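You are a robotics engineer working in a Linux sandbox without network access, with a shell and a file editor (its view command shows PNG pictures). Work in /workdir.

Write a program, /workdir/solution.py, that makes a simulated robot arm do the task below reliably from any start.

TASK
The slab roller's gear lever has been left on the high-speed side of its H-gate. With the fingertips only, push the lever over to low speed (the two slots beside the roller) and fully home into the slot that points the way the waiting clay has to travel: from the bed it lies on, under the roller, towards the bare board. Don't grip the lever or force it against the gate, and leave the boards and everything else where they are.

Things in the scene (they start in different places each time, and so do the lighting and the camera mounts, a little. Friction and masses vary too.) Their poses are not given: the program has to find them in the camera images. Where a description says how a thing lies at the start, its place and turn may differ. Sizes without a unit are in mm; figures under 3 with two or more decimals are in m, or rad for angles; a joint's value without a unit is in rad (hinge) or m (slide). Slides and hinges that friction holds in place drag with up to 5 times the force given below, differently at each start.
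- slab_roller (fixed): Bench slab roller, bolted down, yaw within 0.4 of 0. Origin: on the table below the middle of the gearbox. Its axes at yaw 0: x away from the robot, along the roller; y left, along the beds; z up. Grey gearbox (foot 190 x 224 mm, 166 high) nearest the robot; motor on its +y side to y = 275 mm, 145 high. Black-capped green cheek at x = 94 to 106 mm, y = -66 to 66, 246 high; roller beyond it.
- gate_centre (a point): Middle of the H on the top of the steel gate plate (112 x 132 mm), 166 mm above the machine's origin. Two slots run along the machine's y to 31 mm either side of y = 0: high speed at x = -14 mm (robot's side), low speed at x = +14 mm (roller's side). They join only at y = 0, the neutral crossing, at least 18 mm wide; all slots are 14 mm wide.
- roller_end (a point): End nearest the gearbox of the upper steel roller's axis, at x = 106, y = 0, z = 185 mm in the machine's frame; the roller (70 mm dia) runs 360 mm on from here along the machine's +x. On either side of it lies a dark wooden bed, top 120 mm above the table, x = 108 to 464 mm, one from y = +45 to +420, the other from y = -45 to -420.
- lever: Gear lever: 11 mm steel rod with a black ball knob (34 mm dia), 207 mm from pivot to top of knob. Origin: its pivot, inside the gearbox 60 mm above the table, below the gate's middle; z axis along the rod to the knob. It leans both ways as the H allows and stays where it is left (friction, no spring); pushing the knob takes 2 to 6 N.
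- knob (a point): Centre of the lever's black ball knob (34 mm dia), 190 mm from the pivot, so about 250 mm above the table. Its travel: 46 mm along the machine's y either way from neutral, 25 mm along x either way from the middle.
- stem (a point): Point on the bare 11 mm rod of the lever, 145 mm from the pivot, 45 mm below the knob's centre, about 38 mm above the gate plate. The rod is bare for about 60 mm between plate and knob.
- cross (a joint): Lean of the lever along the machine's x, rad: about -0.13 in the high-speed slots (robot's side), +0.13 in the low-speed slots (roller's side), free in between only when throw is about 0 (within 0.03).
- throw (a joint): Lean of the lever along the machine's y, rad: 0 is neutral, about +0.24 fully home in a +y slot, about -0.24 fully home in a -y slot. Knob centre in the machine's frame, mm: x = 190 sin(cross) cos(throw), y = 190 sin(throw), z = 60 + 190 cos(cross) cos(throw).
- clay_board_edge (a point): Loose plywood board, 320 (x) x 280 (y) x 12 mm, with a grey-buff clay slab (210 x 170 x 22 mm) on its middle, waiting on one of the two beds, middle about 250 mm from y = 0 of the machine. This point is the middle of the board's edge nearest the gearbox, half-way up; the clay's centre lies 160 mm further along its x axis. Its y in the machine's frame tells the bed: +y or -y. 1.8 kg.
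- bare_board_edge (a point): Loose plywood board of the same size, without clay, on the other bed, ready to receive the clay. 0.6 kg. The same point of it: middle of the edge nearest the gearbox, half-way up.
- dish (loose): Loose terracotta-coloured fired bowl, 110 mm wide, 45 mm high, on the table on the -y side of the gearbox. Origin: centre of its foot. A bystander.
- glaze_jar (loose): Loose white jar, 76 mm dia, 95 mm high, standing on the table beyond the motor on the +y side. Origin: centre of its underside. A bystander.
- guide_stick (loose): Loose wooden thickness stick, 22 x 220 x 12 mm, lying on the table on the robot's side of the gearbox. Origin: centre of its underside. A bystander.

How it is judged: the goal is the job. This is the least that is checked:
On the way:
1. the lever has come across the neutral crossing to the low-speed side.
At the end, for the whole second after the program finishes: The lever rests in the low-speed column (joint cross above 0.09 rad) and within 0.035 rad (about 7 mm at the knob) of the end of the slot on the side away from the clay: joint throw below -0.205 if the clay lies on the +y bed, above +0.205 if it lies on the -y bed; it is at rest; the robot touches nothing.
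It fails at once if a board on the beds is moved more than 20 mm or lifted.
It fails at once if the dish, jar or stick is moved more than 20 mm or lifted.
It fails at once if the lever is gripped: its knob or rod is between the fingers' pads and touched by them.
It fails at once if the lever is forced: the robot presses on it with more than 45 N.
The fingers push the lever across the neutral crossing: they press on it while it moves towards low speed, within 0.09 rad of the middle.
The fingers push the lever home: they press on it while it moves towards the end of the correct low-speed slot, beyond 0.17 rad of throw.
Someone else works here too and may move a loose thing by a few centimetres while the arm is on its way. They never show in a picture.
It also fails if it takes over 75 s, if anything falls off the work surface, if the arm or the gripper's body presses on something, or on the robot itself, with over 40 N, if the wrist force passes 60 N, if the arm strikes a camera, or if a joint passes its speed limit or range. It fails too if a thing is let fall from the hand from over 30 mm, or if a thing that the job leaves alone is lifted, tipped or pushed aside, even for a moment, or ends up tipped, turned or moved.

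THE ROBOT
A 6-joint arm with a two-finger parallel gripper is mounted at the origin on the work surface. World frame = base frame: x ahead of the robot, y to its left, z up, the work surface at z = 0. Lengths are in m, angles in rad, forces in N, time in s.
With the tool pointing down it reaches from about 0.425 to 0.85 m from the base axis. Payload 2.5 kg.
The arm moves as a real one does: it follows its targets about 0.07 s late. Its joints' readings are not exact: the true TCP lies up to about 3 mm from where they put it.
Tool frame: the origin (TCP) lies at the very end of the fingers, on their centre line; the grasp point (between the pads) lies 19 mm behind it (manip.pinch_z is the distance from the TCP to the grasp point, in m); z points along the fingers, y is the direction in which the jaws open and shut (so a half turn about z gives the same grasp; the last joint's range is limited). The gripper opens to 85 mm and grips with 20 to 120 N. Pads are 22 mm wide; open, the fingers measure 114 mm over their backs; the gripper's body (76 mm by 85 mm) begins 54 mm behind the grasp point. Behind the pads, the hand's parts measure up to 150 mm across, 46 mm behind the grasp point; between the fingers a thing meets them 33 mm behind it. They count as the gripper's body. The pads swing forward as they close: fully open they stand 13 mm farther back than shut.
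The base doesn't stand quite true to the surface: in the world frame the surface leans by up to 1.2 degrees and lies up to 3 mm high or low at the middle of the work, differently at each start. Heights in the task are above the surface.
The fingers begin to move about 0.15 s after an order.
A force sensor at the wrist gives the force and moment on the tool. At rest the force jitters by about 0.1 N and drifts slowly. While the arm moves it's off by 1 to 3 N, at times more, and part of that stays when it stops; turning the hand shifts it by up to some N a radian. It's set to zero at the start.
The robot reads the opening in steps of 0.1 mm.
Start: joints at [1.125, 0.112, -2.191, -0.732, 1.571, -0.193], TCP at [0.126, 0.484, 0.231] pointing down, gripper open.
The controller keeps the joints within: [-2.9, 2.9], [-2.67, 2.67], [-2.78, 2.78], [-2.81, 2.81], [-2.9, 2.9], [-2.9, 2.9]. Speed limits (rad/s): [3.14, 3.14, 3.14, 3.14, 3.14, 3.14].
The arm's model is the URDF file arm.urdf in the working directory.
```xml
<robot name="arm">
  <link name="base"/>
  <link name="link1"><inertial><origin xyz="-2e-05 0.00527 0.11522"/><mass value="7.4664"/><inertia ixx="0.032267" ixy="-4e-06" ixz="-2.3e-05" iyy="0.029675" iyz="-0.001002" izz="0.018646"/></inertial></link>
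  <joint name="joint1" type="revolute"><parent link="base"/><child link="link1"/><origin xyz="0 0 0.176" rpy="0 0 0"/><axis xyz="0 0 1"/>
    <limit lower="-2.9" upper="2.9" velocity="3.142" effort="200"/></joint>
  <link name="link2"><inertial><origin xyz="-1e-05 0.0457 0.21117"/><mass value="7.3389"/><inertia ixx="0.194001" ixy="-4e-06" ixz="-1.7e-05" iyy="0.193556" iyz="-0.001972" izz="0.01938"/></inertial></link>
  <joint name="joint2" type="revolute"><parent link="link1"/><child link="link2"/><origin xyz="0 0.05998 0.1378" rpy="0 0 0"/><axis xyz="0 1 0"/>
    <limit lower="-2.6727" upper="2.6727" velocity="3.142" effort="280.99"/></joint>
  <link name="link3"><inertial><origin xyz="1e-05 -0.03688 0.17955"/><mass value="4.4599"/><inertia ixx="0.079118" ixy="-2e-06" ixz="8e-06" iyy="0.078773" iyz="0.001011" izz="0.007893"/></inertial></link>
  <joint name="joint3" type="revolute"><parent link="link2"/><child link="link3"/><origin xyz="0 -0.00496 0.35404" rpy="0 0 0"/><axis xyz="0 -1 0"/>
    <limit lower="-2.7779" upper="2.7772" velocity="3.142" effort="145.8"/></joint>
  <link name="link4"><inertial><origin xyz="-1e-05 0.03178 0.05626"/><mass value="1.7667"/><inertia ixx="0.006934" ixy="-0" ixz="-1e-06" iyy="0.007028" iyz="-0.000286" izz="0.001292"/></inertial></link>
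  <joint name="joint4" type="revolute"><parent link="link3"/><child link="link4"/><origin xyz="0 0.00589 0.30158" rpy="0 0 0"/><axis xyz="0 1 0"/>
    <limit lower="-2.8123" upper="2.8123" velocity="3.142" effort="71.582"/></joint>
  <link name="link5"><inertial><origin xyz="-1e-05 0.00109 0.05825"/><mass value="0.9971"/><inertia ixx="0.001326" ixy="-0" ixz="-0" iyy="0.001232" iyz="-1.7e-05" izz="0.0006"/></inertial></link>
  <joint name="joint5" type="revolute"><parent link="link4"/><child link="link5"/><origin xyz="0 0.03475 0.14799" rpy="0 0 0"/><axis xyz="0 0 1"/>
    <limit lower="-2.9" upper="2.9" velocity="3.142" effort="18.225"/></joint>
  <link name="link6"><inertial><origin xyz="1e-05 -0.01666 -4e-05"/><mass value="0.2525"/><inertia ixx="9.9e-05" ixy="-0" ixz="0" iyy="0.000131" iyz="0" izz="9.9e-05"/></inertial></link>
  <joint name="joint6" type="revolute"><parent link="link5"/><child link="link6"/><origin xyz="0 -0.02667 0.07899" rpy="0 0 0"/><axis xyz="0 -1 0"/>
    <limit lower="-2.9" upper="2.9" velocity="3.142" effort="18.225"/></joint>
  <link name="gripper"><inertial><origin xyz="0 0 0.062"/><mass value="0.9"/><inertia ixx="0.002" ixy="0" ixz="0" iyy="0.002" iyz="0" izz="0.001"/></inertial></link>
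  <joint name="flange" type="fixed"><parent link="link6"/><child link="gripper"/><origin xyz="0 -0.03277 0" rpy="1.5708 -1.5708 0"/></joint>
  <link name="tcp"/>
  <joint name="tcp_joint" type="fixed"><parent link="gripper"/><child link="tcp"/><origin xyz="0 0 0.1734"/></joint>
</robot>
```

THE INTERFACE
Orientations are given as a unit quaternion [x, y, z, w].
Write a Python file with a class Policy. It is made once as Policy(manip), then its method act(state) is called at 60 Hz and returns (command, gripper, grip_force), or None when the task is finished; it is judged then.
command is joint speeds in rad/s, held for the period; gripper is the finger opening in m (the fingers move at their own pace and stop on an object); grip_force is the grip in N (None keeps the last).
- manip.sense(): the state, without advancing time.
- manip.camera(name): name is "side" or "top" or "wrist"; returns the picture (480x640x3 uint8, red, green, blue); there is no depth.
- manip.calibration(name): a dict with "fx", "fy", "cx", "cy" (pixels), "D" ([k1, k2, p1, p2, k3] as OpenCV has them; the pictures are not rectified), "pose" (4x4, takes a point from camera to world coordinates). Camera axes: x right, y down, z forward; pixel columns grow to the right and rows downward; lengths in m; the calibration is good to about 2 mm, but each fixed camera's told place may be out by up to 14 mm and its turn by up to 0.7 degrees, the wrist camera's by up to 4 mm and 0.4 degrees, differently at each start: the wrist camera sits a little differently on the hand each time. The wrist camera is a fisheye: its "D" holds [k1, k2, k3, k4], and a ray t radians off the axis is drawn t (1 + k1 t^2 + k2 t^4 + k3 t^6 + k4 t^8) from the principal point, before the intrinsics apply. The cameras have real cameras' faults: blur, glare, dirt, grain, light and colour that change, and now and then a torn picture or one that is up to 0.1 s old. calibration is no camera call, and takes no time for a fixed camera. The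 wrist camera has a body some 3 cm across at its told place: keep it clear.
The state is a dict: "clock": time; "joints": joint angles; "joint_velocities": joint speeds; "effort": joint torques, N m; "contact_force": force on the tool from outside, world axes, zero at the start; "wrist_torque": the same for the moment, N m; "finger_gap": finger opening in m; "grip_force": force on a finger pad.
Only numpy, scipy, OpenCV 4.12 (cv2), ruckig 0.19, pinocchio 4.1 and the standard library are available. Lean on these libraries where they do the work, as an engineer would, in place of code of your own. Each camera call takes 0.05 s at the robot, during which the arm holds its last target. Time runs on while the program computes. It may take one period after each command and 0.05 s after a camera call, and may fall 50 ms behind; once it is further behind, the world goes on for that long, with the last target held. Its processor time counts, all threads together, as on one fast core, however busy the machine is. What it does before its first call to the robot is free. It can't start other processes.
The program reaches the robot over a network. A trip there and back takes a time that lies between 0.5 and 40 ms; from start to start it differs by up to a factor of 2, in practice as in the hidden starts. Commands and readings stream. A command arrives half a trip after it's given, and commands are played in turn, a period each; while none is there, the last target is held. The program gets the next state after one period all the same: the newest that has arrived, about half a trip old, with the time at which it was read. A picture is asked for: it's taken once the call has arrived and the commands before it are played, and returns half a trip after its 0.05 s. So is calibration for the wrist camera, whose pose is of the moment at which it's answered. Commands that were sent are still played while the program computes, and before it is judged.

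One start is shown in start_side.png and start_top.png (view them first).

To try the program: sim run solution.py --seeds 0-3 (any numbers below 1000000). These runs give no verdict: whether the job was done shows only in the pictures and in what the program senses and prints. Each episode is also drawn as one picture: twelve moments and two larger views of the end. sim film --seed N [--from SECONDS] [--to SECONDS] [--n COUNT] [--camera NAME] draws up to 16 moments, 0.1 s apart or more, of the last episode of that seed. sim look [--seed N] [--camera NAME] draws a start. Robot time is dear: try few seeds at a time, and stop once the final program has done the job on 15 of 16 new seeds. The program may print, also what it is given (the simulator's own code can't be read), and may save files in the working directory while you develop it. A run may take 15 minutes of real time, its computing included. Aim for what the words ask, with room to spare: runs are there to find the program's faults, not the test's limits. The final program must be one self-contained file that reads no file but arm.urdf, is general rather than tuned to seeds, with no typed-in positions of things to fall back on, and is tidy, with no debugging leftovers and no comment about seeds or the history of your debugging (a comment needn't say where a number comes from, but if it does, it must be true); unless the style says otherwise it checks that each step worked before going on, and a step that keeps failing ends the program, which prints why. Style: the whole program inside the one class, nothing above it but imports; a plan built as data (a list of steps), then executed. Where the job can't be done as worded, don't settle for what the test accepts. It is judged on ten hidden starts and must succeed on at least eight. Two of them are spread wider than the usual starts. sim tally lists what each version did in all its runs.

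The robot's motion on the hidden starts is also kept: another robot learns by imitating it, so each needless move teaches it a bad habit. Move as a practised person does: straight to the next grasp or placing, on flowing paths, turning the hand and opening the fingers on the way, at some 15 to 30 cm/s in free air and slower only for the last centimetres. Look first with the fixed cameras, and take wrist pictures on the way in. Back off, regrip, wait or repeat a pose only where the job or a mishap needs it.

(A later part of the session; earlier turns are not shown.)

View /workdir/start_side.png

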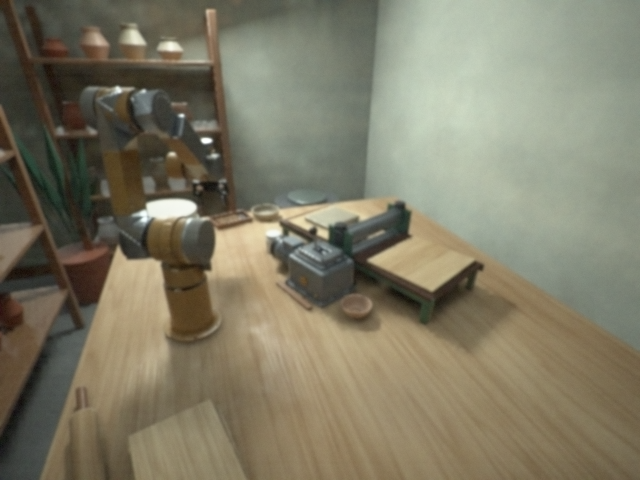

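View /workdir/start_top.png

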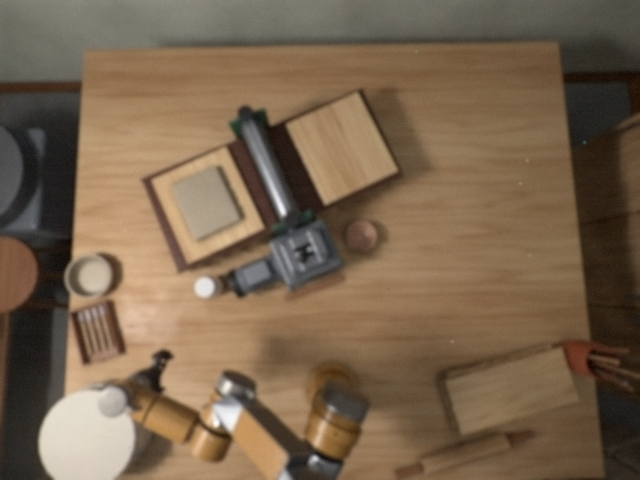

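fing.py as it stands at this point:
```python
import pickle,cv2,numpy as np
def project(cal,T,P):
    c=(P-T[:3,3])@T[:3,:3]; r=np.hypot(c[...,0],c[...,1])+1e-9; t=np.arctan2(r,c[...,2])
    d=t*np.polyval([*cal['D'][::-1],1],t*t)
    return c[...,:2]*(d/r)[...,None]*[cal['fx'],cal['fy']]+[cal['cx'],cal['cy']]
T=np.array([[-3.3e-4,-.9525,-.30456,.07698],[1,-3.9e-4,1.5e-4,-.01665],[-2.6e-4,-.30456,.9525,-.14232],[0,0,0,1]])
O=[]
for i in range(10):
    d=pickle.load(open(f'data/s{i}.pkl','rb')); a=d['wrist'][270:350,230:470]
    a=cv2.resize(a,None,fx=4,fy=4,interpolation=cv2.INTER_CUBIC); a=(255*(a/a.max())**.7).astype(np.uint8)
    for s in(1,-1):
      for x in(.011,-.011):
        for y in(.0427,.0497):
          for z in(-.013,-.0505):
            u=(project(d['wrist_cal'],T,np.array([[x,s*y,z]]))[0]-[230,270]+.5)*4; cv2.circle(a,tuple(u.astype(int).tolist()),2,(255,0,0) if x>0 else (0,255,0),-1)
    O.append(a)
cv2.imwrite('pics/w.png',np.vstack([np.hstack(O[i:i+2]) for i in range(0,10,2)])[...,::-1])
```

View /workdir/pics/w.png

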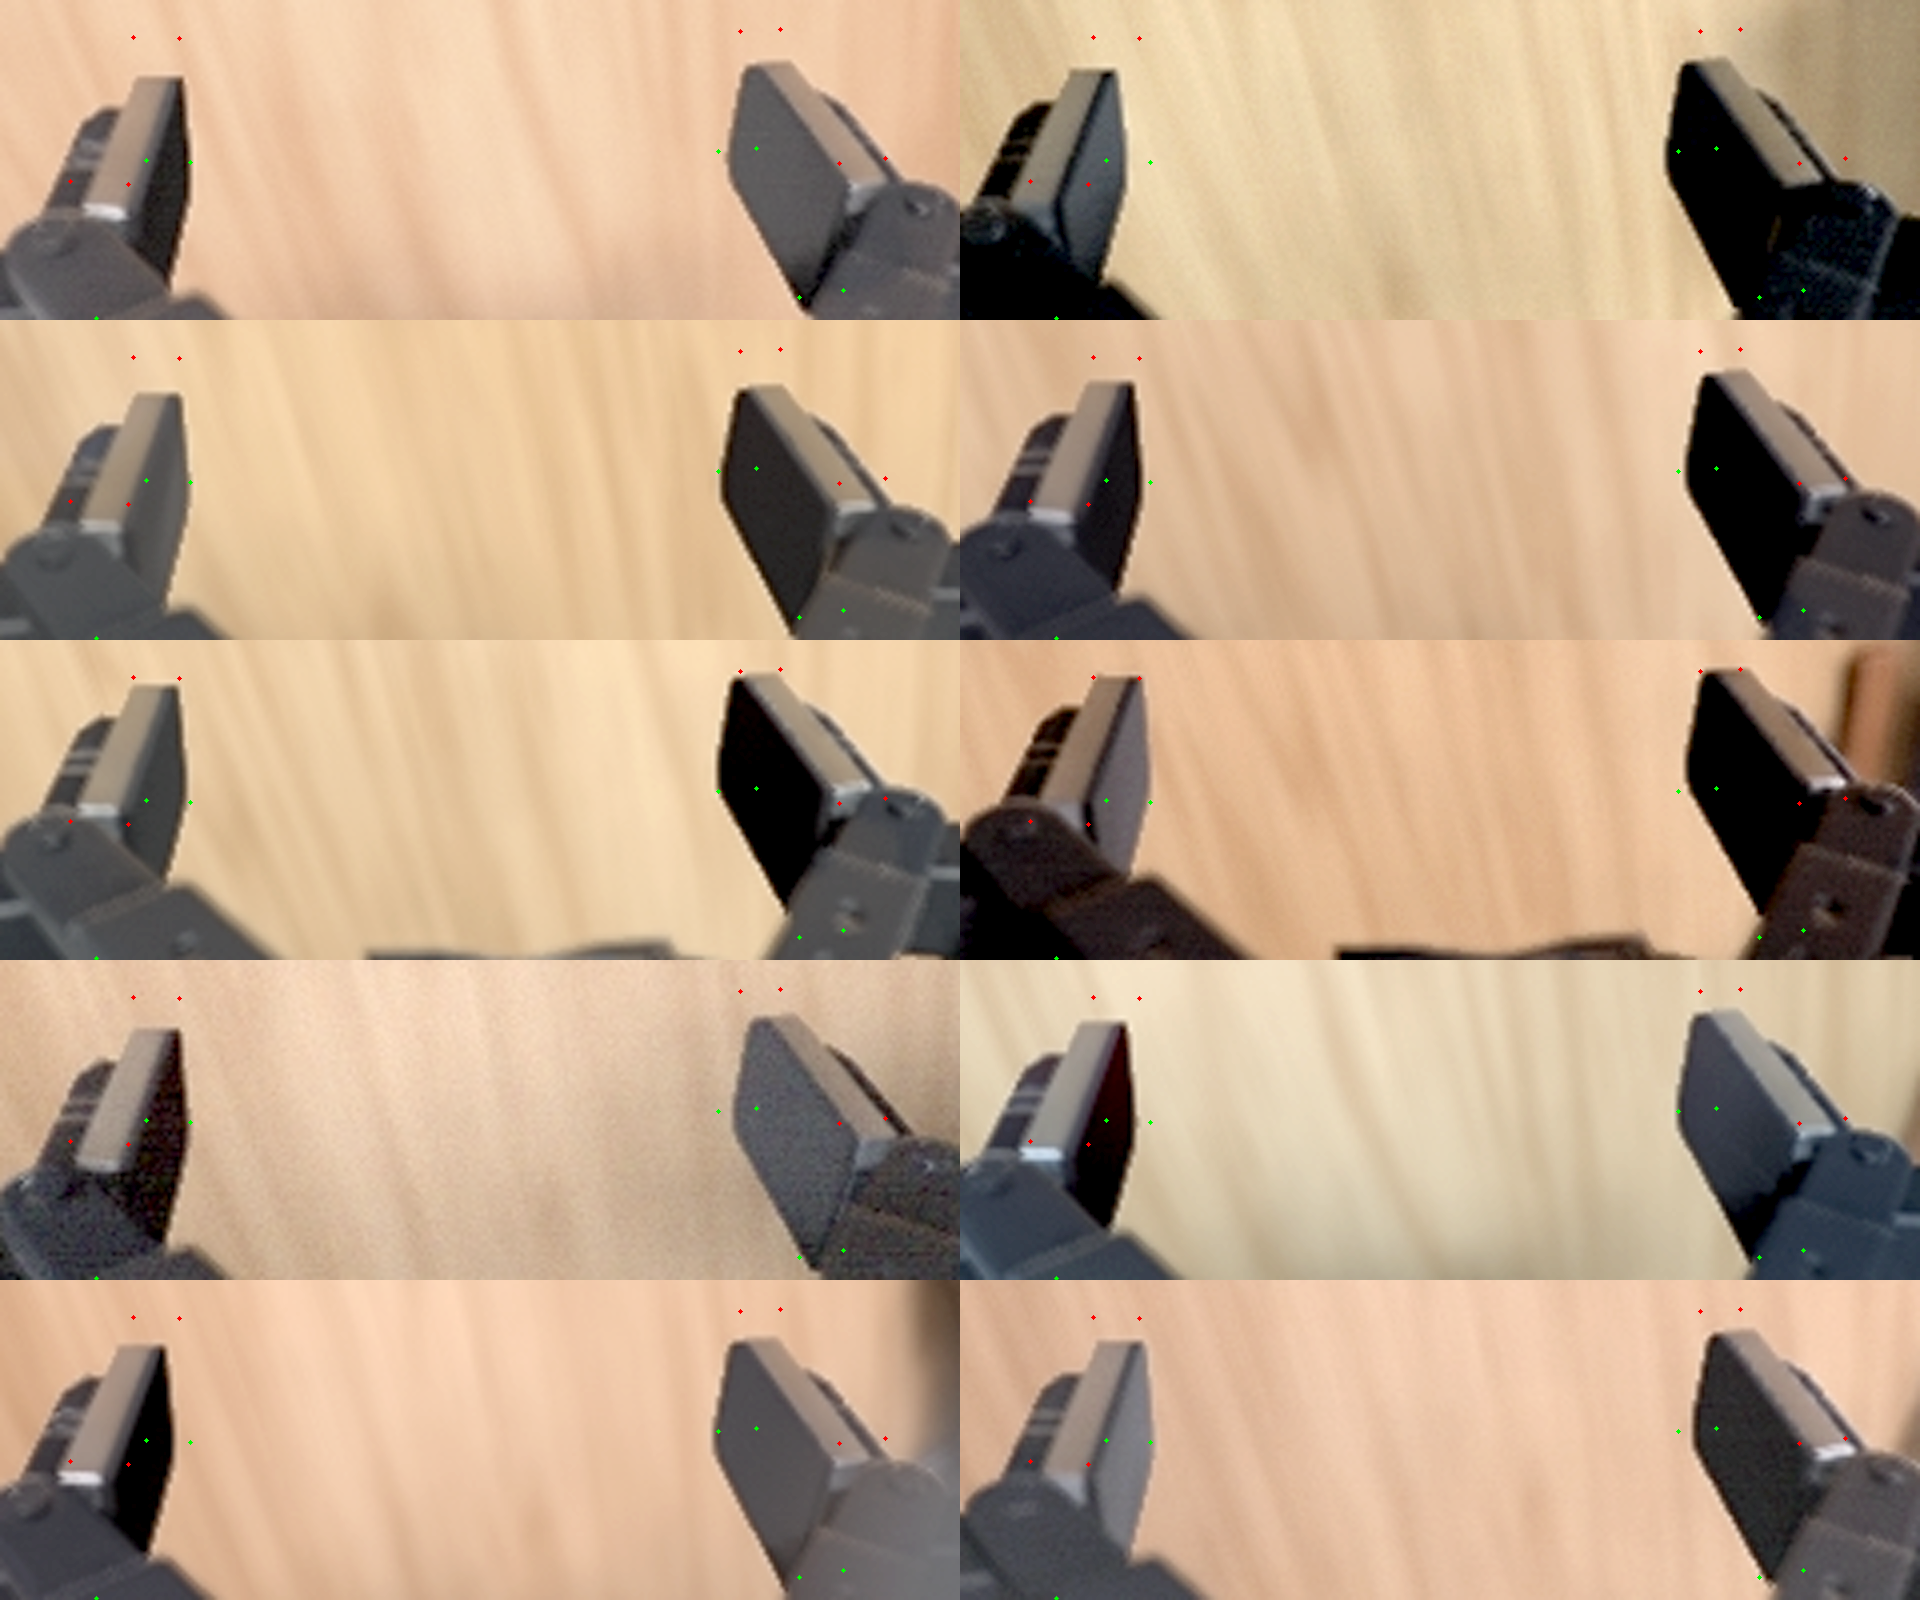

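```bash
cd /workdir; cat > solution.py <<'E'
from collections import Counter, namedtuple

import cv2
import numpy as np
import pinocchio as pin
import ruckig
from scipy.interpolate import BSpline
from scipy.optimize import least_squares


class Policy:
    """Shifts the slab roller's lever to low speed by pushing its knob with the shut fingertips.

    The top camera gives the machine's rough pose and the clay's bed; the wrist camera gives the
    gate and the knob. Unless called "world", points are in the machine's frame.
    """

    class Failure(Exception):
        """The job cannot go on."""

    # A step's action is a generator: it yields joint speeds, and returns a complaint or None.
    Step = namedtuple("Step", "name action args")
    # Bring the knob to `goal` along `axis`; `seats` tells that the gate stops it there.
    Push = namedtuple("Push", "axis goal tolerance seats")
    View = namedtuple("View", "gradient camera")

    PERIOD = 1 / 60
    TRIES = 4
    X, Y = 0, 1

    PIVOT_Z, GATE_Z, LEVER_LENGTH, KNOB_RADIUS = 0.060, 0.166, 0.190, 0.017
    LOW_SPEED_X, HOME_Y = 0.025, 0.046
    BOLT, BOLT_RADIUS = np.array([0.047, 0.057, 0.168]), 0.0055

    FINGER_HALF_SIZE = np.array([0.011, 0.014, 0.0])  # of the shut fingertips
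    TIP_BELOW_KNOB = 0.013
    CLEAR_Z = 0.297  # the fingertips pass over the knob at this height
    LOOK_POINT = np.array([-0.050, 0.115, CLEAR_Z])
    GRIP_FORCE = 30.0

    FREE_SPEED, NEAR_SPEED, LOOK_SPEED, PUSH_SPEED, SEAT_SPEED = 0.30, 0.16, 0.10, 0.06, 0.012
    ACCELERATION, JERK, MAX_JOINT_SPEED = 0.9, 9.0, 2.5
    BUMP_FORCE, PUSH_FORCE, SEAT_FORCE = 12.0, 25.0, 4.0

    def __init__(self, manip):
        cv2.setNumThreads(1)
        self.manip = manip
        self.model = pin.buildModelFromUrdf("arm.urdf")
        self.data = self.model.createData()
        self.tcp = self.model.getFrameId("tcp")
        self.gate_outline = self.make_gate_outline()
        self.state = None
        self.target = None  # joint angles that the commands so far add up to
        self.wrist_camera = None  # its calibration, with the pose in the tool frame
        self.machine = None  # the machine's x, y, z and yaw in the world
        self.clay_side = None  # +1 or -1
        self.knob = None
        self.free_force = np.zeros(3)
        self.push_trim = Counter()  # extra stroke found to be needed, by (axis, direction)
        self.job = self.execute()

    def act(self, state):
        self.state = state
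        if self.target is None:
            self.target = np.array(state["joints"], float)
        speeds = next(self.job, None)
        return None if speeds is None else (speeds, 0.0, self.GRIP_FORCE)

    # ---------------------------------------------------------------- plan

    def make_plan(self):
        """The steps that take the lever home from where it was last seen."""
        pushes = {
            "push to neutral": self.Push(self.Y, 0.0, 0.003, False),
            "push across": self.Push(self.X, self.LOW_SPEED_X, 0.003, True),
            "push home": self.Push(self.Y, -self.clay_side * self.HOME_Y, 0.003, True),
        }
        crossed = self.knob[self.X] > 0.75 * self.LOW_SPEED_X and abs(self.knob[self.Y]) > 0.015
        if crossed or self.reached(pushes["push across"]):
            del pushes["push to neutral"], pushes["push across"]
        elif self.reached(pushes["push to neutral"]):
            del pushes["push to neutral"]
        plan = [self.Step(name, self.push_knob, (push,)) for name, push in pushes.items()]
        if self.tip()[2] > self.knob[2]:
            plan.insert(0, self.Step("line up", self.line_up, plan[0].args))
        return plan + [self.Step("withdraw", self.withdraw, ())]

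    def execute(self):
        """Runs the plan, and plans again from what is seen whenever a step has a complaint."""
        failures = Counter()
        try:
            self.insist("find the machine", self.find_machine)
            self.insist("calibrate the wrist camera", self.calibrate_wrist_camera)
            yield from self.approach()
            plan = self.make_plan()
            while plan:
                step = plan.pop(0)
                complaint = yield from step.action(*step.args)
                if complaint:
                    failures[step.name] += 1
                    print(f"{step.name}: {complaint}")
                    if failures[step.name] == self.TRIES:
                        raise self.Failure(f"'{step.name}' keeps failing: {complaint}")
                    plan = self.make_plan()
            print("The lever is home in low speed.")
        except self.Failure as failure:
            print(f"Giving up: {failure}")
            if self.knob is not None:
                yield from self.withdraw()

    def insist(self, name, attempt):
        for _ in range(self.TRIES):
            complaint = attempt()
            if not complaint:
                return
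        raise self.Failure(f"could not {name}: {complaint}")

    def reached(self, push):
        error = self.knob[push.axis] - push.goal
        return abs(error) < push.tolerance or (push.seats and error * push.goal > 0)

    # ---------------------------------------------------------------- steps

    def approach(self):
        """Swings round the base towards the gate, turning the hand, and looks while moving."""
        start, end = self.tool_pose(self.target).translation, self.to_world(self.LOOK_POINT)
        middle = (start + end) / 2
        middle[:2] *= max(1.0, 0.45 / np.hypot(*middle[:2]))
        middle[2] = end[2]
        hand = self.turn(self.machine[3]) @ np.diag([1.0, -1.0, -1.0])
        if (yield from self.follow([self.to_machine(middle), self.LOOK_POINT], self.FREE_SPEED,
                                   [(0.012, self.LOOK_SPEED)], end_speed=self.LOOK_SPEED, hand=hand)):
            raise self.Failure("the hand met something on its way to the machine")
        if self.find_lever(0.044):
            yield from self.settle()
            self.insist("find the lever", lambda: self.find_lever(0.044))

    def line_up(self, push):
        """Comes down beside the knob, on the side it is to be pushed from, and looks again."""
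        side = -self.direction(push)
        end = self.beside(self.knob, side, 0.018)
        over_end = np.append(end[:2], self.CLEAR_Z)
        points = [over_end, end]
        if side[self.Y] < 0:
            points.insert(0, np.append(self.knob[:2], self.CLEAR_Z))
        bumped = yield from self.follow(points, self.NEAR_SPEED)
        if bumped:
            yield from self.withdraw()
        yield from self.settle()
        self.target = np.array(self.state["joints"], float)
        self.free_force = np.array(self.state["contact_force"], float)
        self.insist("find the lever", lambda: self.find_lever(0.020))
        return "the hand met something on its way down" if bumped else None

    def push_knob(self, push):
        """Goes round the knob, pushes it along one axis and looks whether it got there."""
        direction = self.direction(push)
        key = (push.axis, direction[push.axis])
        goal = self.knob[:2].copy()
        goal[push.axis] = push.goal
        goal = self.knob_at(goal)
        touch = self.beside(self.knob, -direction)
        end = self.beside(goal, -direction, -self.push_trim[key])
        stroke = np.linalg.norm(end - touch)
        zones = [(stroke + 0.010, self.PUSH_SPEED)] + [(0.004, self.SEAT_SPEED)] * push.seats
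        drag = []

        def resisted(remaining):
            force = self.force()
            if remaining > stroke + 0.005:
                return self.bumped(remaining)
            if remaining > 0.005:
                drag.append(-force @ direction)
            elif push.seats and drag and -force @ direction > np.median(drag[-12:]) + self.SEAT_FORCE:
                return True
            return np.linalg.norm(force) > self.PUSH_FORCE

        yield from self.follow(self.way_round(-direction) + [end], self.NEAR_SPEED, zones, guard=resisted)
        yield from self.settle()
        self.insist("find the lever", lambda: self.find_lever(0.004))
        if self.reached(push):
            return None
        short = (goal - self.knob) @ direction
        self.push_trim[key] = np.clip((self.tip() - self.beside(self.knob, -direction)) @ direction, -0.008, 0.008)
        return f"the knob is {abs(short) * 1000:.0f} mm from its goal"

    def withdraw(self):
        """Backs off the knob and rises clear of it."""
        back = self.tip() + 0.020 * self.present_side()
        yield from self.follow([back, np.append(back[:2], self.CLEAR_Z)], self.NEAR_SPEED, guard=lambda _: False)

    # ---------------------------------------------------------------- geometry

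    @staticmethod
    def turn(yaw):
        return pin.rpy.rpyToMatrix(0.0, 0.0, yaw)

    @staticmethod
    def grid(xs, ys, z=0.0):
        return np.stack(np.broadcast_arrays(xs[:, None], ys[None, :], z), axis=-1)

    @staticmethod
    def unit(vectors):
        return vectors / np.linalg.norm(vectors, axis=-1, keepdims=True)

    def to_world(self, points, machine=None):
        machine = self.machine if machine is None else machine
        return points @ self.turn(machine[3]).T + machine[:3]

    def to_machine(self, points):
        return (points - self.machine[:3]) @ self.turn(self.machine[3])

    def knob_at(self, xy):
        height = np.sqrt(self.LEVER_LENGTH**2 - np.sum(xy**2, axis=-1, keepdims=True))
        return np.concatenate([xy, self.PIVOT_Z + height], axis=-1)

    def direction(self, push):
        return np.eye(3)[push.axis] * np.sign(push.goal if push.seats else push.goal - self.knob[push.axis])

    def beside(self, knob, side, gap=0.0):
        """Where the TCP is when the fingertips stand `gap` from the knob on the given side."""
        return knob + side * (self.FINGER_HALF_SIZE + self.KNOB_RADIUS + gap) - [0, 0, self.TIP_BELOW_KNOB]

    def present_side(self):
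        offset = self.tip() - self.knob
        axis = np.argmax(np.abs(offset[:2]))
        return np.eye(3)[axis] * np.sign(offset[axis])

    def way_round(self, side):
        """Control points that lead round the knob, on the robot's side, to touch it from `side`."""
        here, touch = self.present_side(), self.beside(self.knob, side)
        if here @ side > 0:
            gap = (self.tip() - touch) @ side
            return [self.beside(self.knob, side, gap / 2), touch] if gap > 0.004 else []
        via = side if here @ side == 0 else -np.eye(3)[self.X]
        sides = [here + 0.2 * via, 0.9 * (here + via)]
        if here @ side < 0:
            sides += [via, 0.9 * (via + side)]
        return [self.beside(self.knob, s, 0.010) for s in sides] + [self.beside(self.knob, side, 0.016), touch]

    # ---------------------------------------------------------------- motion

    def tool_pose(self, joints):
        pin.framesForwardKinematics(self.model, self.data, np.asarray(joints, float))
        return self.data.oMf[self.tcp].copy()

    def tip(self):
        return self.to_machine(self.tool_pose(self.target).translation)

    def force(self):
        return (self.state["contact_force"] - self.free_force) @ self.turn(self.machine[3])

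    def bumped(self, _remaining):
        return np.linalg.norm(self.force()) > self.BUMP_FORCE

    def command(self, position, rotation):
        """The joint speeds that take the target to a nearby world pose in one period."""
        joints = self.target.copy()
        for _ in range(2):
            pose = self.tool_pose(joints)
            error = np.append(position - pose.translation, pin.log3(rotation @ pose.rotation.T))
            jacobian = pin.computeFrameJacobian(self.model, self.data, joints, self.tcp, pin.LOCAL_WORLD_ALIGNED)
            joints += np.linalg.lstsq(jacobian, error, rcond=1e-3)[0]
        joints = np.clip(joints, self.model.lowerPositionLimit + 0.03, self.model.upperPositionLimit - 0.03)
        speeds = (joints - self.target) / self.PERIOD
        speeds /= max(1.0, np.abs(speeds).max() / self.MAX_JOINT_SPEED)
        self.target = self.target + speeds * self.PERIOD
        return speeds

    def follow(self, points, speed, zones=(), end_speed=0.0, hand=None, guard=None):
        """Moves along the spline with these control points; True if the guard stopped it.

        Each zone is (distance from the path's end, speed limit within that distance).
        """
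        guard = guard or self.bumped
        start = self.tool_pose(self.target)
        hand = self.turn(self.machine[3]) @ np.diag([1.0, -1.0, -1.0])
        swing = pin.log3(hand @ start.rotation.T)
        control = np.vstack([start.translation, self.to_world(np.array(points))])
        degree = min(2, len(points))
        knots = np.pad(np.linspace(0, 1, len(control) - degree + 1), degree, mode="edge")
        path = BSpline(knots, control, degree)(np.linspace(0, 1, 500))
        arc = np.append(0, np.cumsum(np.linalg.norm(np.diff(path, axis=0), axis=1)))

        timer, now, after = ruckig.Ruckig(1, self.PERIOD), ruckig.InputParameter(1), ruckig.OutputParameter(1)
        now.current_position, now.current_velocity = [0.0], [self.speed]
        now.target_position, now.target_velocity = [arc[-1]], [end_speed]
        now.max_acceleration, now.max_jerk = [self.ACCELERATION], [self.JERK]
        result = ruckig.Result.Working
        while result == ruckig.Result.Working and now.current_position[0] < arc[-1]:
            remaining = arc[-1] - now.current_position[0]
            if guard(remaining):
                yield from self.ease_off()
                return True
            for distance, limit in zones:
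                braking_time = max(self.speed - limit, 0) / self.ACCELERATION + self.ACCELERATION / self.JERK
                if remaining < distance + (self.speed > limit) * braking_time * (self.speed + limit) / 2:
                    speed = min(speed, limit)
            now.max_velocity = [speed]
            result = timer.update(now, after)
            after.pass_to_input(now)
            done, self.speed = min(after.new_position[0], arc[-1]), after.new_velocity[0]
            position = np.array([np.interp(done, arc, column) for column in path.T])
            share = np.sin(np.pi / 2 * done / arc[-1])
            yield self.command(position, pin.exp3(share * swing) @ start.rotation)
        return False

    speed = 0.0

    def ease_off(self):
        """Draws the target back to where the lagging arm is, so that it presses no harder."""
        lag = self.state["joints"] - self.target
        periods = 2 + int(np.abs(lag).max() / (self.MAX_JOINT_SPEED * self.PERIOD))
        self.target, self.speed = self.target + lag, 0.0
        for _ in range(periods):
            yield lag / (periods * self.PERIOD)

    def settle(self):
        """Lets the arm catch up with its target."""
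        self.speed = 0.0
        for _ in range(6):
            yield np.zeros(6)

    # ---------------------------------------------------------------- cameras

    @staticmethod
    def project(camera, points):
        """Pixels of points given in the frame of the camera's pose."""
        local = (points - camera["pose"][:3, 3]) @ camera["pose"][:3, :3]
        x, y, z = np.moveaxis(local, -1, 0)
        if len(camera["D"]) == 4:
            radius = np.hypot(x, y) + 1e-12
            angle = np.arctan2(radius, z)
            scale = angle * np.polyval([*camera["D"][::-1], 1], angle**2) / radius
            u, v = x * scale, y * scale
        else:
            k1, k2, p1, p2, k3 = camera["D"]
            x, y = x / z, y / z
            r2 = x * x + y * y
            scale = np.polyval([k3, k2, k1, 1], r2) + 2 * (p1 * y + p2 * x)
            u, v = x * scale + p2 * r2, y * scale + p1 * r2
        return np.stack([camera["fx"] * u + camera["cx"], camera["fy"] * v + camera["cy"]], axis=-1)

    @staticmethod
    def sample(image, pixels):
        return cv2.remap(image, pixels.astype(np.float32), None, cv2.INTER_LINEAR, borderMode=cv2.BORDER_REPLICATE)

    # ---------------------------------------------------------------- top camera

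    def find_machine(self):
        """Matches a plan of the machine, in brightness and in warmth of colour, to the top picture."""
        camera = self.manip.calibration("top")
        log = np.log(self.manip.camera("top").astype(np.float32) + 6)
        image = np.dstack([log.mean(axis=2), log[..., 0] - log[..., 2]])

        def details(layers):
            return [cv2.GaussianBlur(layer, (0, 0), 0.8) - cv2.GaussianBlur(layer, (0, 0), size)
                    for layer, size in zip(cv2.split(layers), (4, 10))]

        cell, row, column = 0.006, 35, 95
        table = self.grid(np.arange(0.05, 1.45, cell), np.arange(-1.1, 1.1, cell), 0.14)
        seen = details(self.sample(image, self.project(camera, table)))
        drawing = np.zeros((130, 191, 2), np.float32)
        for corners, look in [
            ((0.108, -0.420, 0.464, 0.420), (-1.0, 0)),  # beds
            ((0.126, 0.110, 0.446, 0.390), (0.2, 0)),  # boards
            ((0.126, -0.390, 0.446, -0.110), (0.2, 0)),
            ((0.106, -0.035, 0.500, 0.035), (-0.4, -1)),  # roller
            ((-0.095, -0.112, 0.106, 0.112), (-0.5, -1)),  # gearbox
            ((-0.050, 0.112, 0.050, 0.275), (-0.5, -1)),  # motor
        ]:
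            top, left, bottom, right = np.rint(np.array(corners) / cell + 0.5 + [row, column] * 2).astype(int)
            drawing[top:bottom, left:right] = look
        drawn = details(drawing)

        def match(yaw):
            turn = cv2.getRotationMatrix2D((column, row), np.degrees(yaw), 1)
            scores = sum(cv2.matchTemplate(a, cv2.warpAffine(b, turn, b.shape[::-1]), cv2.TM_CCOEFF_NORMED)
                         for a, b in zip(seen, drawn))
            _, score, _, place = cv2.minMaxLoc(scores)
            return score / 2, yaw, place

        best = max(map(match, np.linspace(-0.64, 0.64, 17)))
        for step in (0.04, 0.02, 0.01):
            best = max(best, match(best[1] - step), match(best[1] + step))
        score, yaw, (left, top) = best
        if score < 0.3:
            return f"nothing in the top picture looks like it (match {score:.2f})"
        self.machine = np.array([*table[top + row, left + column, :2], 0.0, yaw])

        evidence = self.clay_evidence(image, camera, 1) - self.clay_evidence(image, camera, -1)
        if abs(evidence) < 0.05:
            return "it is unclear which bed the clay lies on"
        self.clay_side = np.sign(evidence)
        return None

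    def clay_evidence(self, image, camera, side):
        """Clay is greyer than the board around it, and has two edges across the board's grain."""
        xs, ys = np.linspace(-0.14, 0.14, 57), np.linspace(-0.05, 0.05, 21)
        strip = self.to_world(self.grid(xs, ys) + [0.286, 0.25 * side, 0.15])
        profile = np.median(self.sample(image, self.project(camera, strip)), axis=1)
        greyness = np.median(profile[np.abs(xs) > 0.12, 1]) - np.median(profile[np.abs(xs) < 0.07, 1])
        change, at = np.linalg.norm(profile[3:] - profile[:-3], axis=1), (xs[3:] + xs[:-3]) / 2
        return greyness + min(change[np.abs(at - edge) < 0.025].max() for edge in (-0.1, 0.1))

    # ---------------------------------------------------------------- wrist camera

    def wrist_gradient(self):
        grey = cv2.cvtColor(self.manip.camera("wrist"), cv2.COLOR_RGB2GRAY).astype(np.float32)
        log = np.log(cv2.GaussianBlur(grey, (0, 0), 0.9) + 0.25 * grey.mean() + 1)
        return cv2.merge([cv2.Sobel(log, -1, 1, 0, scale=1 / 8), cv2.Sobel(log, -1, 0, 1, scale=1 / 8)])

    def outline_pixels(self, view, outline):
        """An outline is a stack of two sets of points: on a dark shape's edge, and just outside it."""
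        on, outside = self.project(view.camera, outline)
        return on, self.unit(outside - on)

    def edge_support(self, view, pixels, normals):
        """For each row of pixels, how well (-1 to 1) the picture gets brighter along the normals."""
        gradient = self.sample(view.gradient, pixels)
        gx, gy = gradient[..., 0], gradient[..., 1]
        return np.mean((gx * normals[..., 0] + gy * normals[..., 1]) / (np.hypot(gx, gy) + 0.03), axis=-1)

    def best_shift(self, view, outline, shifts):
        """Index of the shift that lays the outline best on the picture's edges."""
        normals = self.outline_pixels(view, outline)[1]
        return np.argmax(self.edge_support(view, self.project(view.camera, outline[0] + shifts[:, None]), normals))

    def fit_outline(self, view, make_outline, guess, spread):
        """Adjusts an outline's parameters, known to within `spread`, to the edges nearest it."""
        change = np.zeros(len(guess) + 1)  # the last: how far blur displaces every edge, in pixels
        for reach in (4.0, 2.5):
            pixels, normals = self.outline_pixels(view, make_outline(guess + spread * change[:-1]))
            steps = np.linspace(-reach, reach, 33)
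            rays = pixels[:, None] + steps[:, None] * normals[:, None]
            slope = np.sum(self.sample(view.gradient, rays) * normals[:, None], axis=-1)
            peak = np.maximum(slope.max(axis=1), 0)
            crest = np.maximum(slope - 0.7 * peak[:, None], 0) + 1e-9
            edges = pixels + normals * (crest @ steps / crest.sum(axis=1))[:, None]
            weight = 2 * peak / (peak + 0.04) * (np.abs(steps[slope.argmax(axis=1)]) < reach)

            def residuals(trial):
                drawn = self.project(view.camera, make_outline(guess + spread * trial[:-1])[0])
                return np.append(weight * (np.sum((drawn - edges) * normals, axis=1) + trial[-1]), trial)

            change = least_squares(residuals, change, loss="soft_l1", max_nfev=8, ftol=1e-3).x
        return guess + spread * change[:-1]

    def outline_support(self, view, outline):
        pixels, normals = self.outline_pixels(view, outline)
        return self.edge_support(view, pixels[None], normals)[0]

    @staticmethod
    def straight_edge(start, end, outward, count):
        points = np.linspace(start, end, count)
        return np.stack([points, points + 0.001 * np.array(outward)])

    @staticmethod
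    def round_edge(centre, radius, angles, axes=np.eye(3)[:2], outward=1):
        spokes = np.column_stack([np.cos(angles), np.sin(angles)]) @ axes
        return np.stack([centre + radius * spokes, centre + (radius + 0.001 * outward) * spokes])

    def make_gate_outline(self):
        """The H, with its two round-tipped tongues, and the plate's four bolts."""
        z, edges = self.GATE_Z, []
        for a in (1, -1):
            edges.append(self.straight_edge([0.021 * a, -0.026, z], [0.021 * a, 0.026, z], [a, 0, 0], 9))
            edges.append(self.round_edge([0, 0.016 * a, z], 0.007, -a * np.linspace(0.6, np.pi - 0.6, 3), outward=-1))
            for b in (1, -1):
                edges.append(self.straight_edge([0.011 * a, 0.031 * b, z], [0.017 * a, 0.031 * b, z], [0, b, 0], 3))
                edges.append(self.straight_edge([0.007 * a, 0.019 * b, z], [0.007 * a, 0.026 * b, z], [-a, 0, 0], 2))
                edges.append(self.round_edge(self.BOLT * [a, b, 1], self.BOLT_RADIUS, np.arange(8) * np.pi / 4))
        return np.concatenate(edges, axis=1)

    def knob_outline(self, view, knob):
        """The ball's silhouette, in world axes about its centre."""
        sight = self.to_world(knob) - view.camera["pose"][:3, 3]
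        radius = self.KNOB_RADIUS / np.sqrt(1 - self.KNOB_RADIUS**2 / (sight @ sight))
        return self.round_edge(np.zeros(3), radius, np.arange(40) * np.pi / 20, np.linalg.svd(sight[None])[2][1:])

    def calibrate_wrist_camera(self):
        """Corrects the camera's place on the hand by where it sees the open pads."""
        camera = dict(self.manip.calibration("wrist"))
        camera["pose"] = self.tool_pose(self.manip.sense()["joints"]).inverse().homogeneous @ camera["pose"]
        view = self.View(self.wrist_gradient(), camera)
        edges = []
        for side in (1, -1):
            y, z = side * self.state["finger_gap"] / 2, -0.013
            edges.append(self.straight_edge([-0.008, y, z], [0.008, y, z], [0, -side, 0], 8))
            edges.append(self.straight_edge([-0.011, y, z - 0.004], [-0.011, y, z - 0.022], [-0.5, -side, 0], 8))
            edges.append(self.straight_edge([0.011, y + 0.001 * side, z], [0.011, y + 0.006 * side, z], [1, 0, 0], 6))
        pads = np.concatenate(edges, axis=1)
        steps = np.linspace(-0.008, 0.008, 21)
        shifts = self.grid(steps, steps).reshape(-1, 3)
        shift = self.fit_outline(view, lambda s: pads + s, shifts[self.best_shift(view, pads, shifts)], 0.003)
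        if self.outline_support(view, pads + shift) < 0.4:
            return "the pads do not show in the wrist picture"
        camera["pose"][:3, 3] -= shift
        self.wrist_camera = camera
        return None

    def find_lever(self, doubt):
        """Updates the machine's pose, now known to within `doubt`, and the knob from a wrist picture."""
        gradient = self.wrist_gradient()
        pose = self.tool_pose(self.manip.sense()["joints"]).homogeneous @ self.wrist_camera["pose"]
        view = self.View(gradient, dict(self.wrist_camera, pose=pose))

        steps = np.arange(-doubt, doubt + 0.001, 0.002)
        shifts = self.grid(steps, steps).reshape(-1, 3)
        machine = self.machine + np.append(shifts[self.best_shift(view, self.to_world(self.gate_outline), shifts)], 0)
        knobs = self.knob_at(self.grid(np.linspace(-0.033, 0.033, 34), np.linspace(-0.054, 0.054, 55))[..., :2])
        knobs = knobs.reshape(-1, 3)
        ball = self.knob_outline(view, self.knob_at(np.zeros(2)))
        knob = knobs[self.best_shift(view, ball, self.to_world(knobs, machine))]
        ball = self.knob_outline(view, knob)

        def outlines(p):
            return self.to_world(self.gate_outline, p[:4]), ball + self.to_world(self.knob_at(p[4:]), p[:4])

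        spread = np.array([doubt / 4, doubt / 4, doubt / 4, doubt, 0.01, 0.01])
        fit = self.fit_outline(view, lambda p: np.concatenate(outlines(p), axis=1), np.append(machine, knob[:2]), spread)
        for name, outline in zip(("gate", "knob"), outlines(fit)):
            if self.outline_support(view, outline) < 0.25:
                return f"the {name} does not show in the wrist picture"
        self.machine, self.knob = fit[:4], self.knob_at(fit[4:])
        return None
E
cat > off.py <<'E'
import pickle,glob,time,numpy as np,cv2
from solution import Policy
np.set_printoptions(precision=1,suppress=True,linewidth=160)
class M:
    def camera(s,n): return s.d[n]
    def calibration(s,n): return s.d[n+'_cal']
    def sense(s): return s.d['st']
class P(Policy):
    def outline_support(s,v,o):
        r=super().outline_support(v,o); s.sup.append(round(float(r),2)); s.px.append(s.project(v.camera,o[0])); return r
    def clay_evidence(s,*a):
        r=super().clay_evidence(*a); s.sup.append(round(float(r),2)); return r
W={0:'540_-73',1:'516_112',2:'438_-127',3:'486_-43'};R=[]
for i in range(14):
    m=M(); m.d=pickle.load(open(f'data/s{i}.pkl','rb')); p=P(m); p.sup=[];p.px=[]; p.state=m.d['st']
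    print(i,p.find_machine(),p.calibrate_wrist_camera(),p.machine*1000,p.clay_side,p.sup,p.wrist_camera['pose'][:3,3]*1000-[77,-16.65,-142.3])
    if i in W:
        row=[]
        for k,(im,cal,st) in enumerate(pickle.load(open(f'data/w_{W[i]}.pkl','rb'))['v']):
            m.d={'wrist':im,'st':st}; p.sup=[];p.px=[]; t=time.process_time(); r=p.find_lever(.044 if k==0 else .02)
            print('    ',r,p.machine*1000,p.knob*1000,p.sup,round(time.process_time()-t,3))
            c=p.px[0].mean(0).astype(int)-[75,65]; a=cv2.resize(im[c[1]:c[1]+150,c[0]:c[0]+150],None,fx=3,fy=3,interpolation=cv2.INTER_CUBIC)
            for u in np.vstack(p.px): cv2.circle(a,tuple(np.rint((u-c+.5)*3-.5).astype(int).tolist()),1,(255,0,0),-1)
            row.append(a)
        R.append(np.hstack(row))
cv2.imwrite('pics/w.png',np.vstack(R)[...,::-1])
E
OMP_NUM_THREADS=1 python3 off.py
```

View /workdir/pics/w.png

```text
0 None None [536. -74.   0. 130.] 1.0 [0.21, 0.05, 0.69] [ 5.5 -1.  -0.6]
     None [533.2 -74.2  -0.6 153. ] [-23.9  16.2 247.8] [0.78, 0.83] 0.043
     None [533.6 -74.2   0.7 152.1] [-23.9  16.8 247.7] [0.76, 0.82] 0.02
     None [533.7 -73.5   0.9 146.2] [-23.3  16.4 247.8] [0.74, 0.58] 0.022
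     None [534.2 -74.5   0.5 146.1] [-24.   16.3 247.8] [0.71, 0.59] 0.022
1 None None [512. 112.   0. 350.] -1.0 [-0.0, 0.35, 0.8] [3.2 3.1 1.1]
     None [528.6 101.5  -4.3 365.7] [-22.7   1.6 248.6] [0.76, 0.82] 0.034
     None [529.2 101.9  -3.7 364.7] [-23.2   2.  248.6] [0.77, 0.81] 0.018
     None [528.7 102.2  -3.4 360.5] [-22.4   2.  248.7] [0.65, 0.4] 0.02
     None [529.4 101.7  -4.1 359.9] [-22.6   1.9 248.6] [0.58, 0.52] 0.02
2 None None [ 434. -128.    0. -340.] -1.0 [0.02, 0.43, 0.83] [ 5.1 -0.4  1.1]
     None [ 421.1 -139.4   -8.1 -317.8] [-23.9  -4.8 248.4] [0.74, 0.83] 0.037
     None [ 422.2 -139.1   -7.3 -325.1] [-23.9  -4.6 248.4] [0.76, 0.76] 0.02
     None [ 422.4 -139.1   -7.5 -328.7] [-23.5  -4.7 248.5] [0.74, 0.6] 0.02
     None [ 422.5 -139.4   -8.2 -327.7] [-23.9  -5.  248.4] [0.67, 0.66] 0.021
3 None None [482. -44.   0.  70.] -1.0 [0.03, 0.32, 0.73] [ 3.2 -0.  -0. ]
     None [484.4 -24.4  -5.   65.3] [-25.8  -4.2 248.2] [0.75, 0.82] 0.032
     None [484.9 -24.2  -4.5  69.6] [-26.2  -3.8 248.2] [0.77, 0.84] 0.019
     None [485.4 -23.7  -3.9  64.9] [-25.6  -4.2 248.2] [0.74, 0.27] 0.02
     None [485.8 -24.5  -3.9  65.1] [-26.5  -4.3 248.1] [0.7, 0.45] 0.019
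4 None None [ 488.   16.    0. -350.] -1.0 [0.03, 0.37, 0.83] [ 0.3 -0.  -0. ]
5 None None [ 434.  160.    0. -190.] 1.0 [0.23, 0.01, 0.69] [-2.1 -0.5 -0.9]
6 None None [470. 148.   0.  90.] 1.0 [0.42, 0.02, 0.59] [4.4 0.1 0.3]
7 None None [ 470.  100.    0. -200.] -1.0 [0.0, 0.35, 0.75] [ 3.2  1.6 -0. ]
8 None None [434. 118.   0. 220.] 1.0 [0.36, -0.02, 0.83] [3.3 1.7 1.6]
9 None None [470. -92.   0. 210.] 1.0 [0.23, 0.01, 0.65] [ 3.2 -1.6 -0.9]
10 None None [ 476. -188.    0. -290.] -1.0 [0.0, 0.33, 0.85] [4.7 3.  0.3]
11 None None [ 446.  -38.    0. -360.] 1.0 [0.25, 0.02, 0.82] [ 5.  -1.1  0.9]
12 None None [ 452.  238.    0. -260.] -1.0 [0.07, 0.34, 0.58] [ 2.   0.4 -0.2]
13 None None [ 512.   -8.    0. -110.] -1.0 [0.0, 0.44, 0.63] [ 4.1 -1.1  0.5]
```

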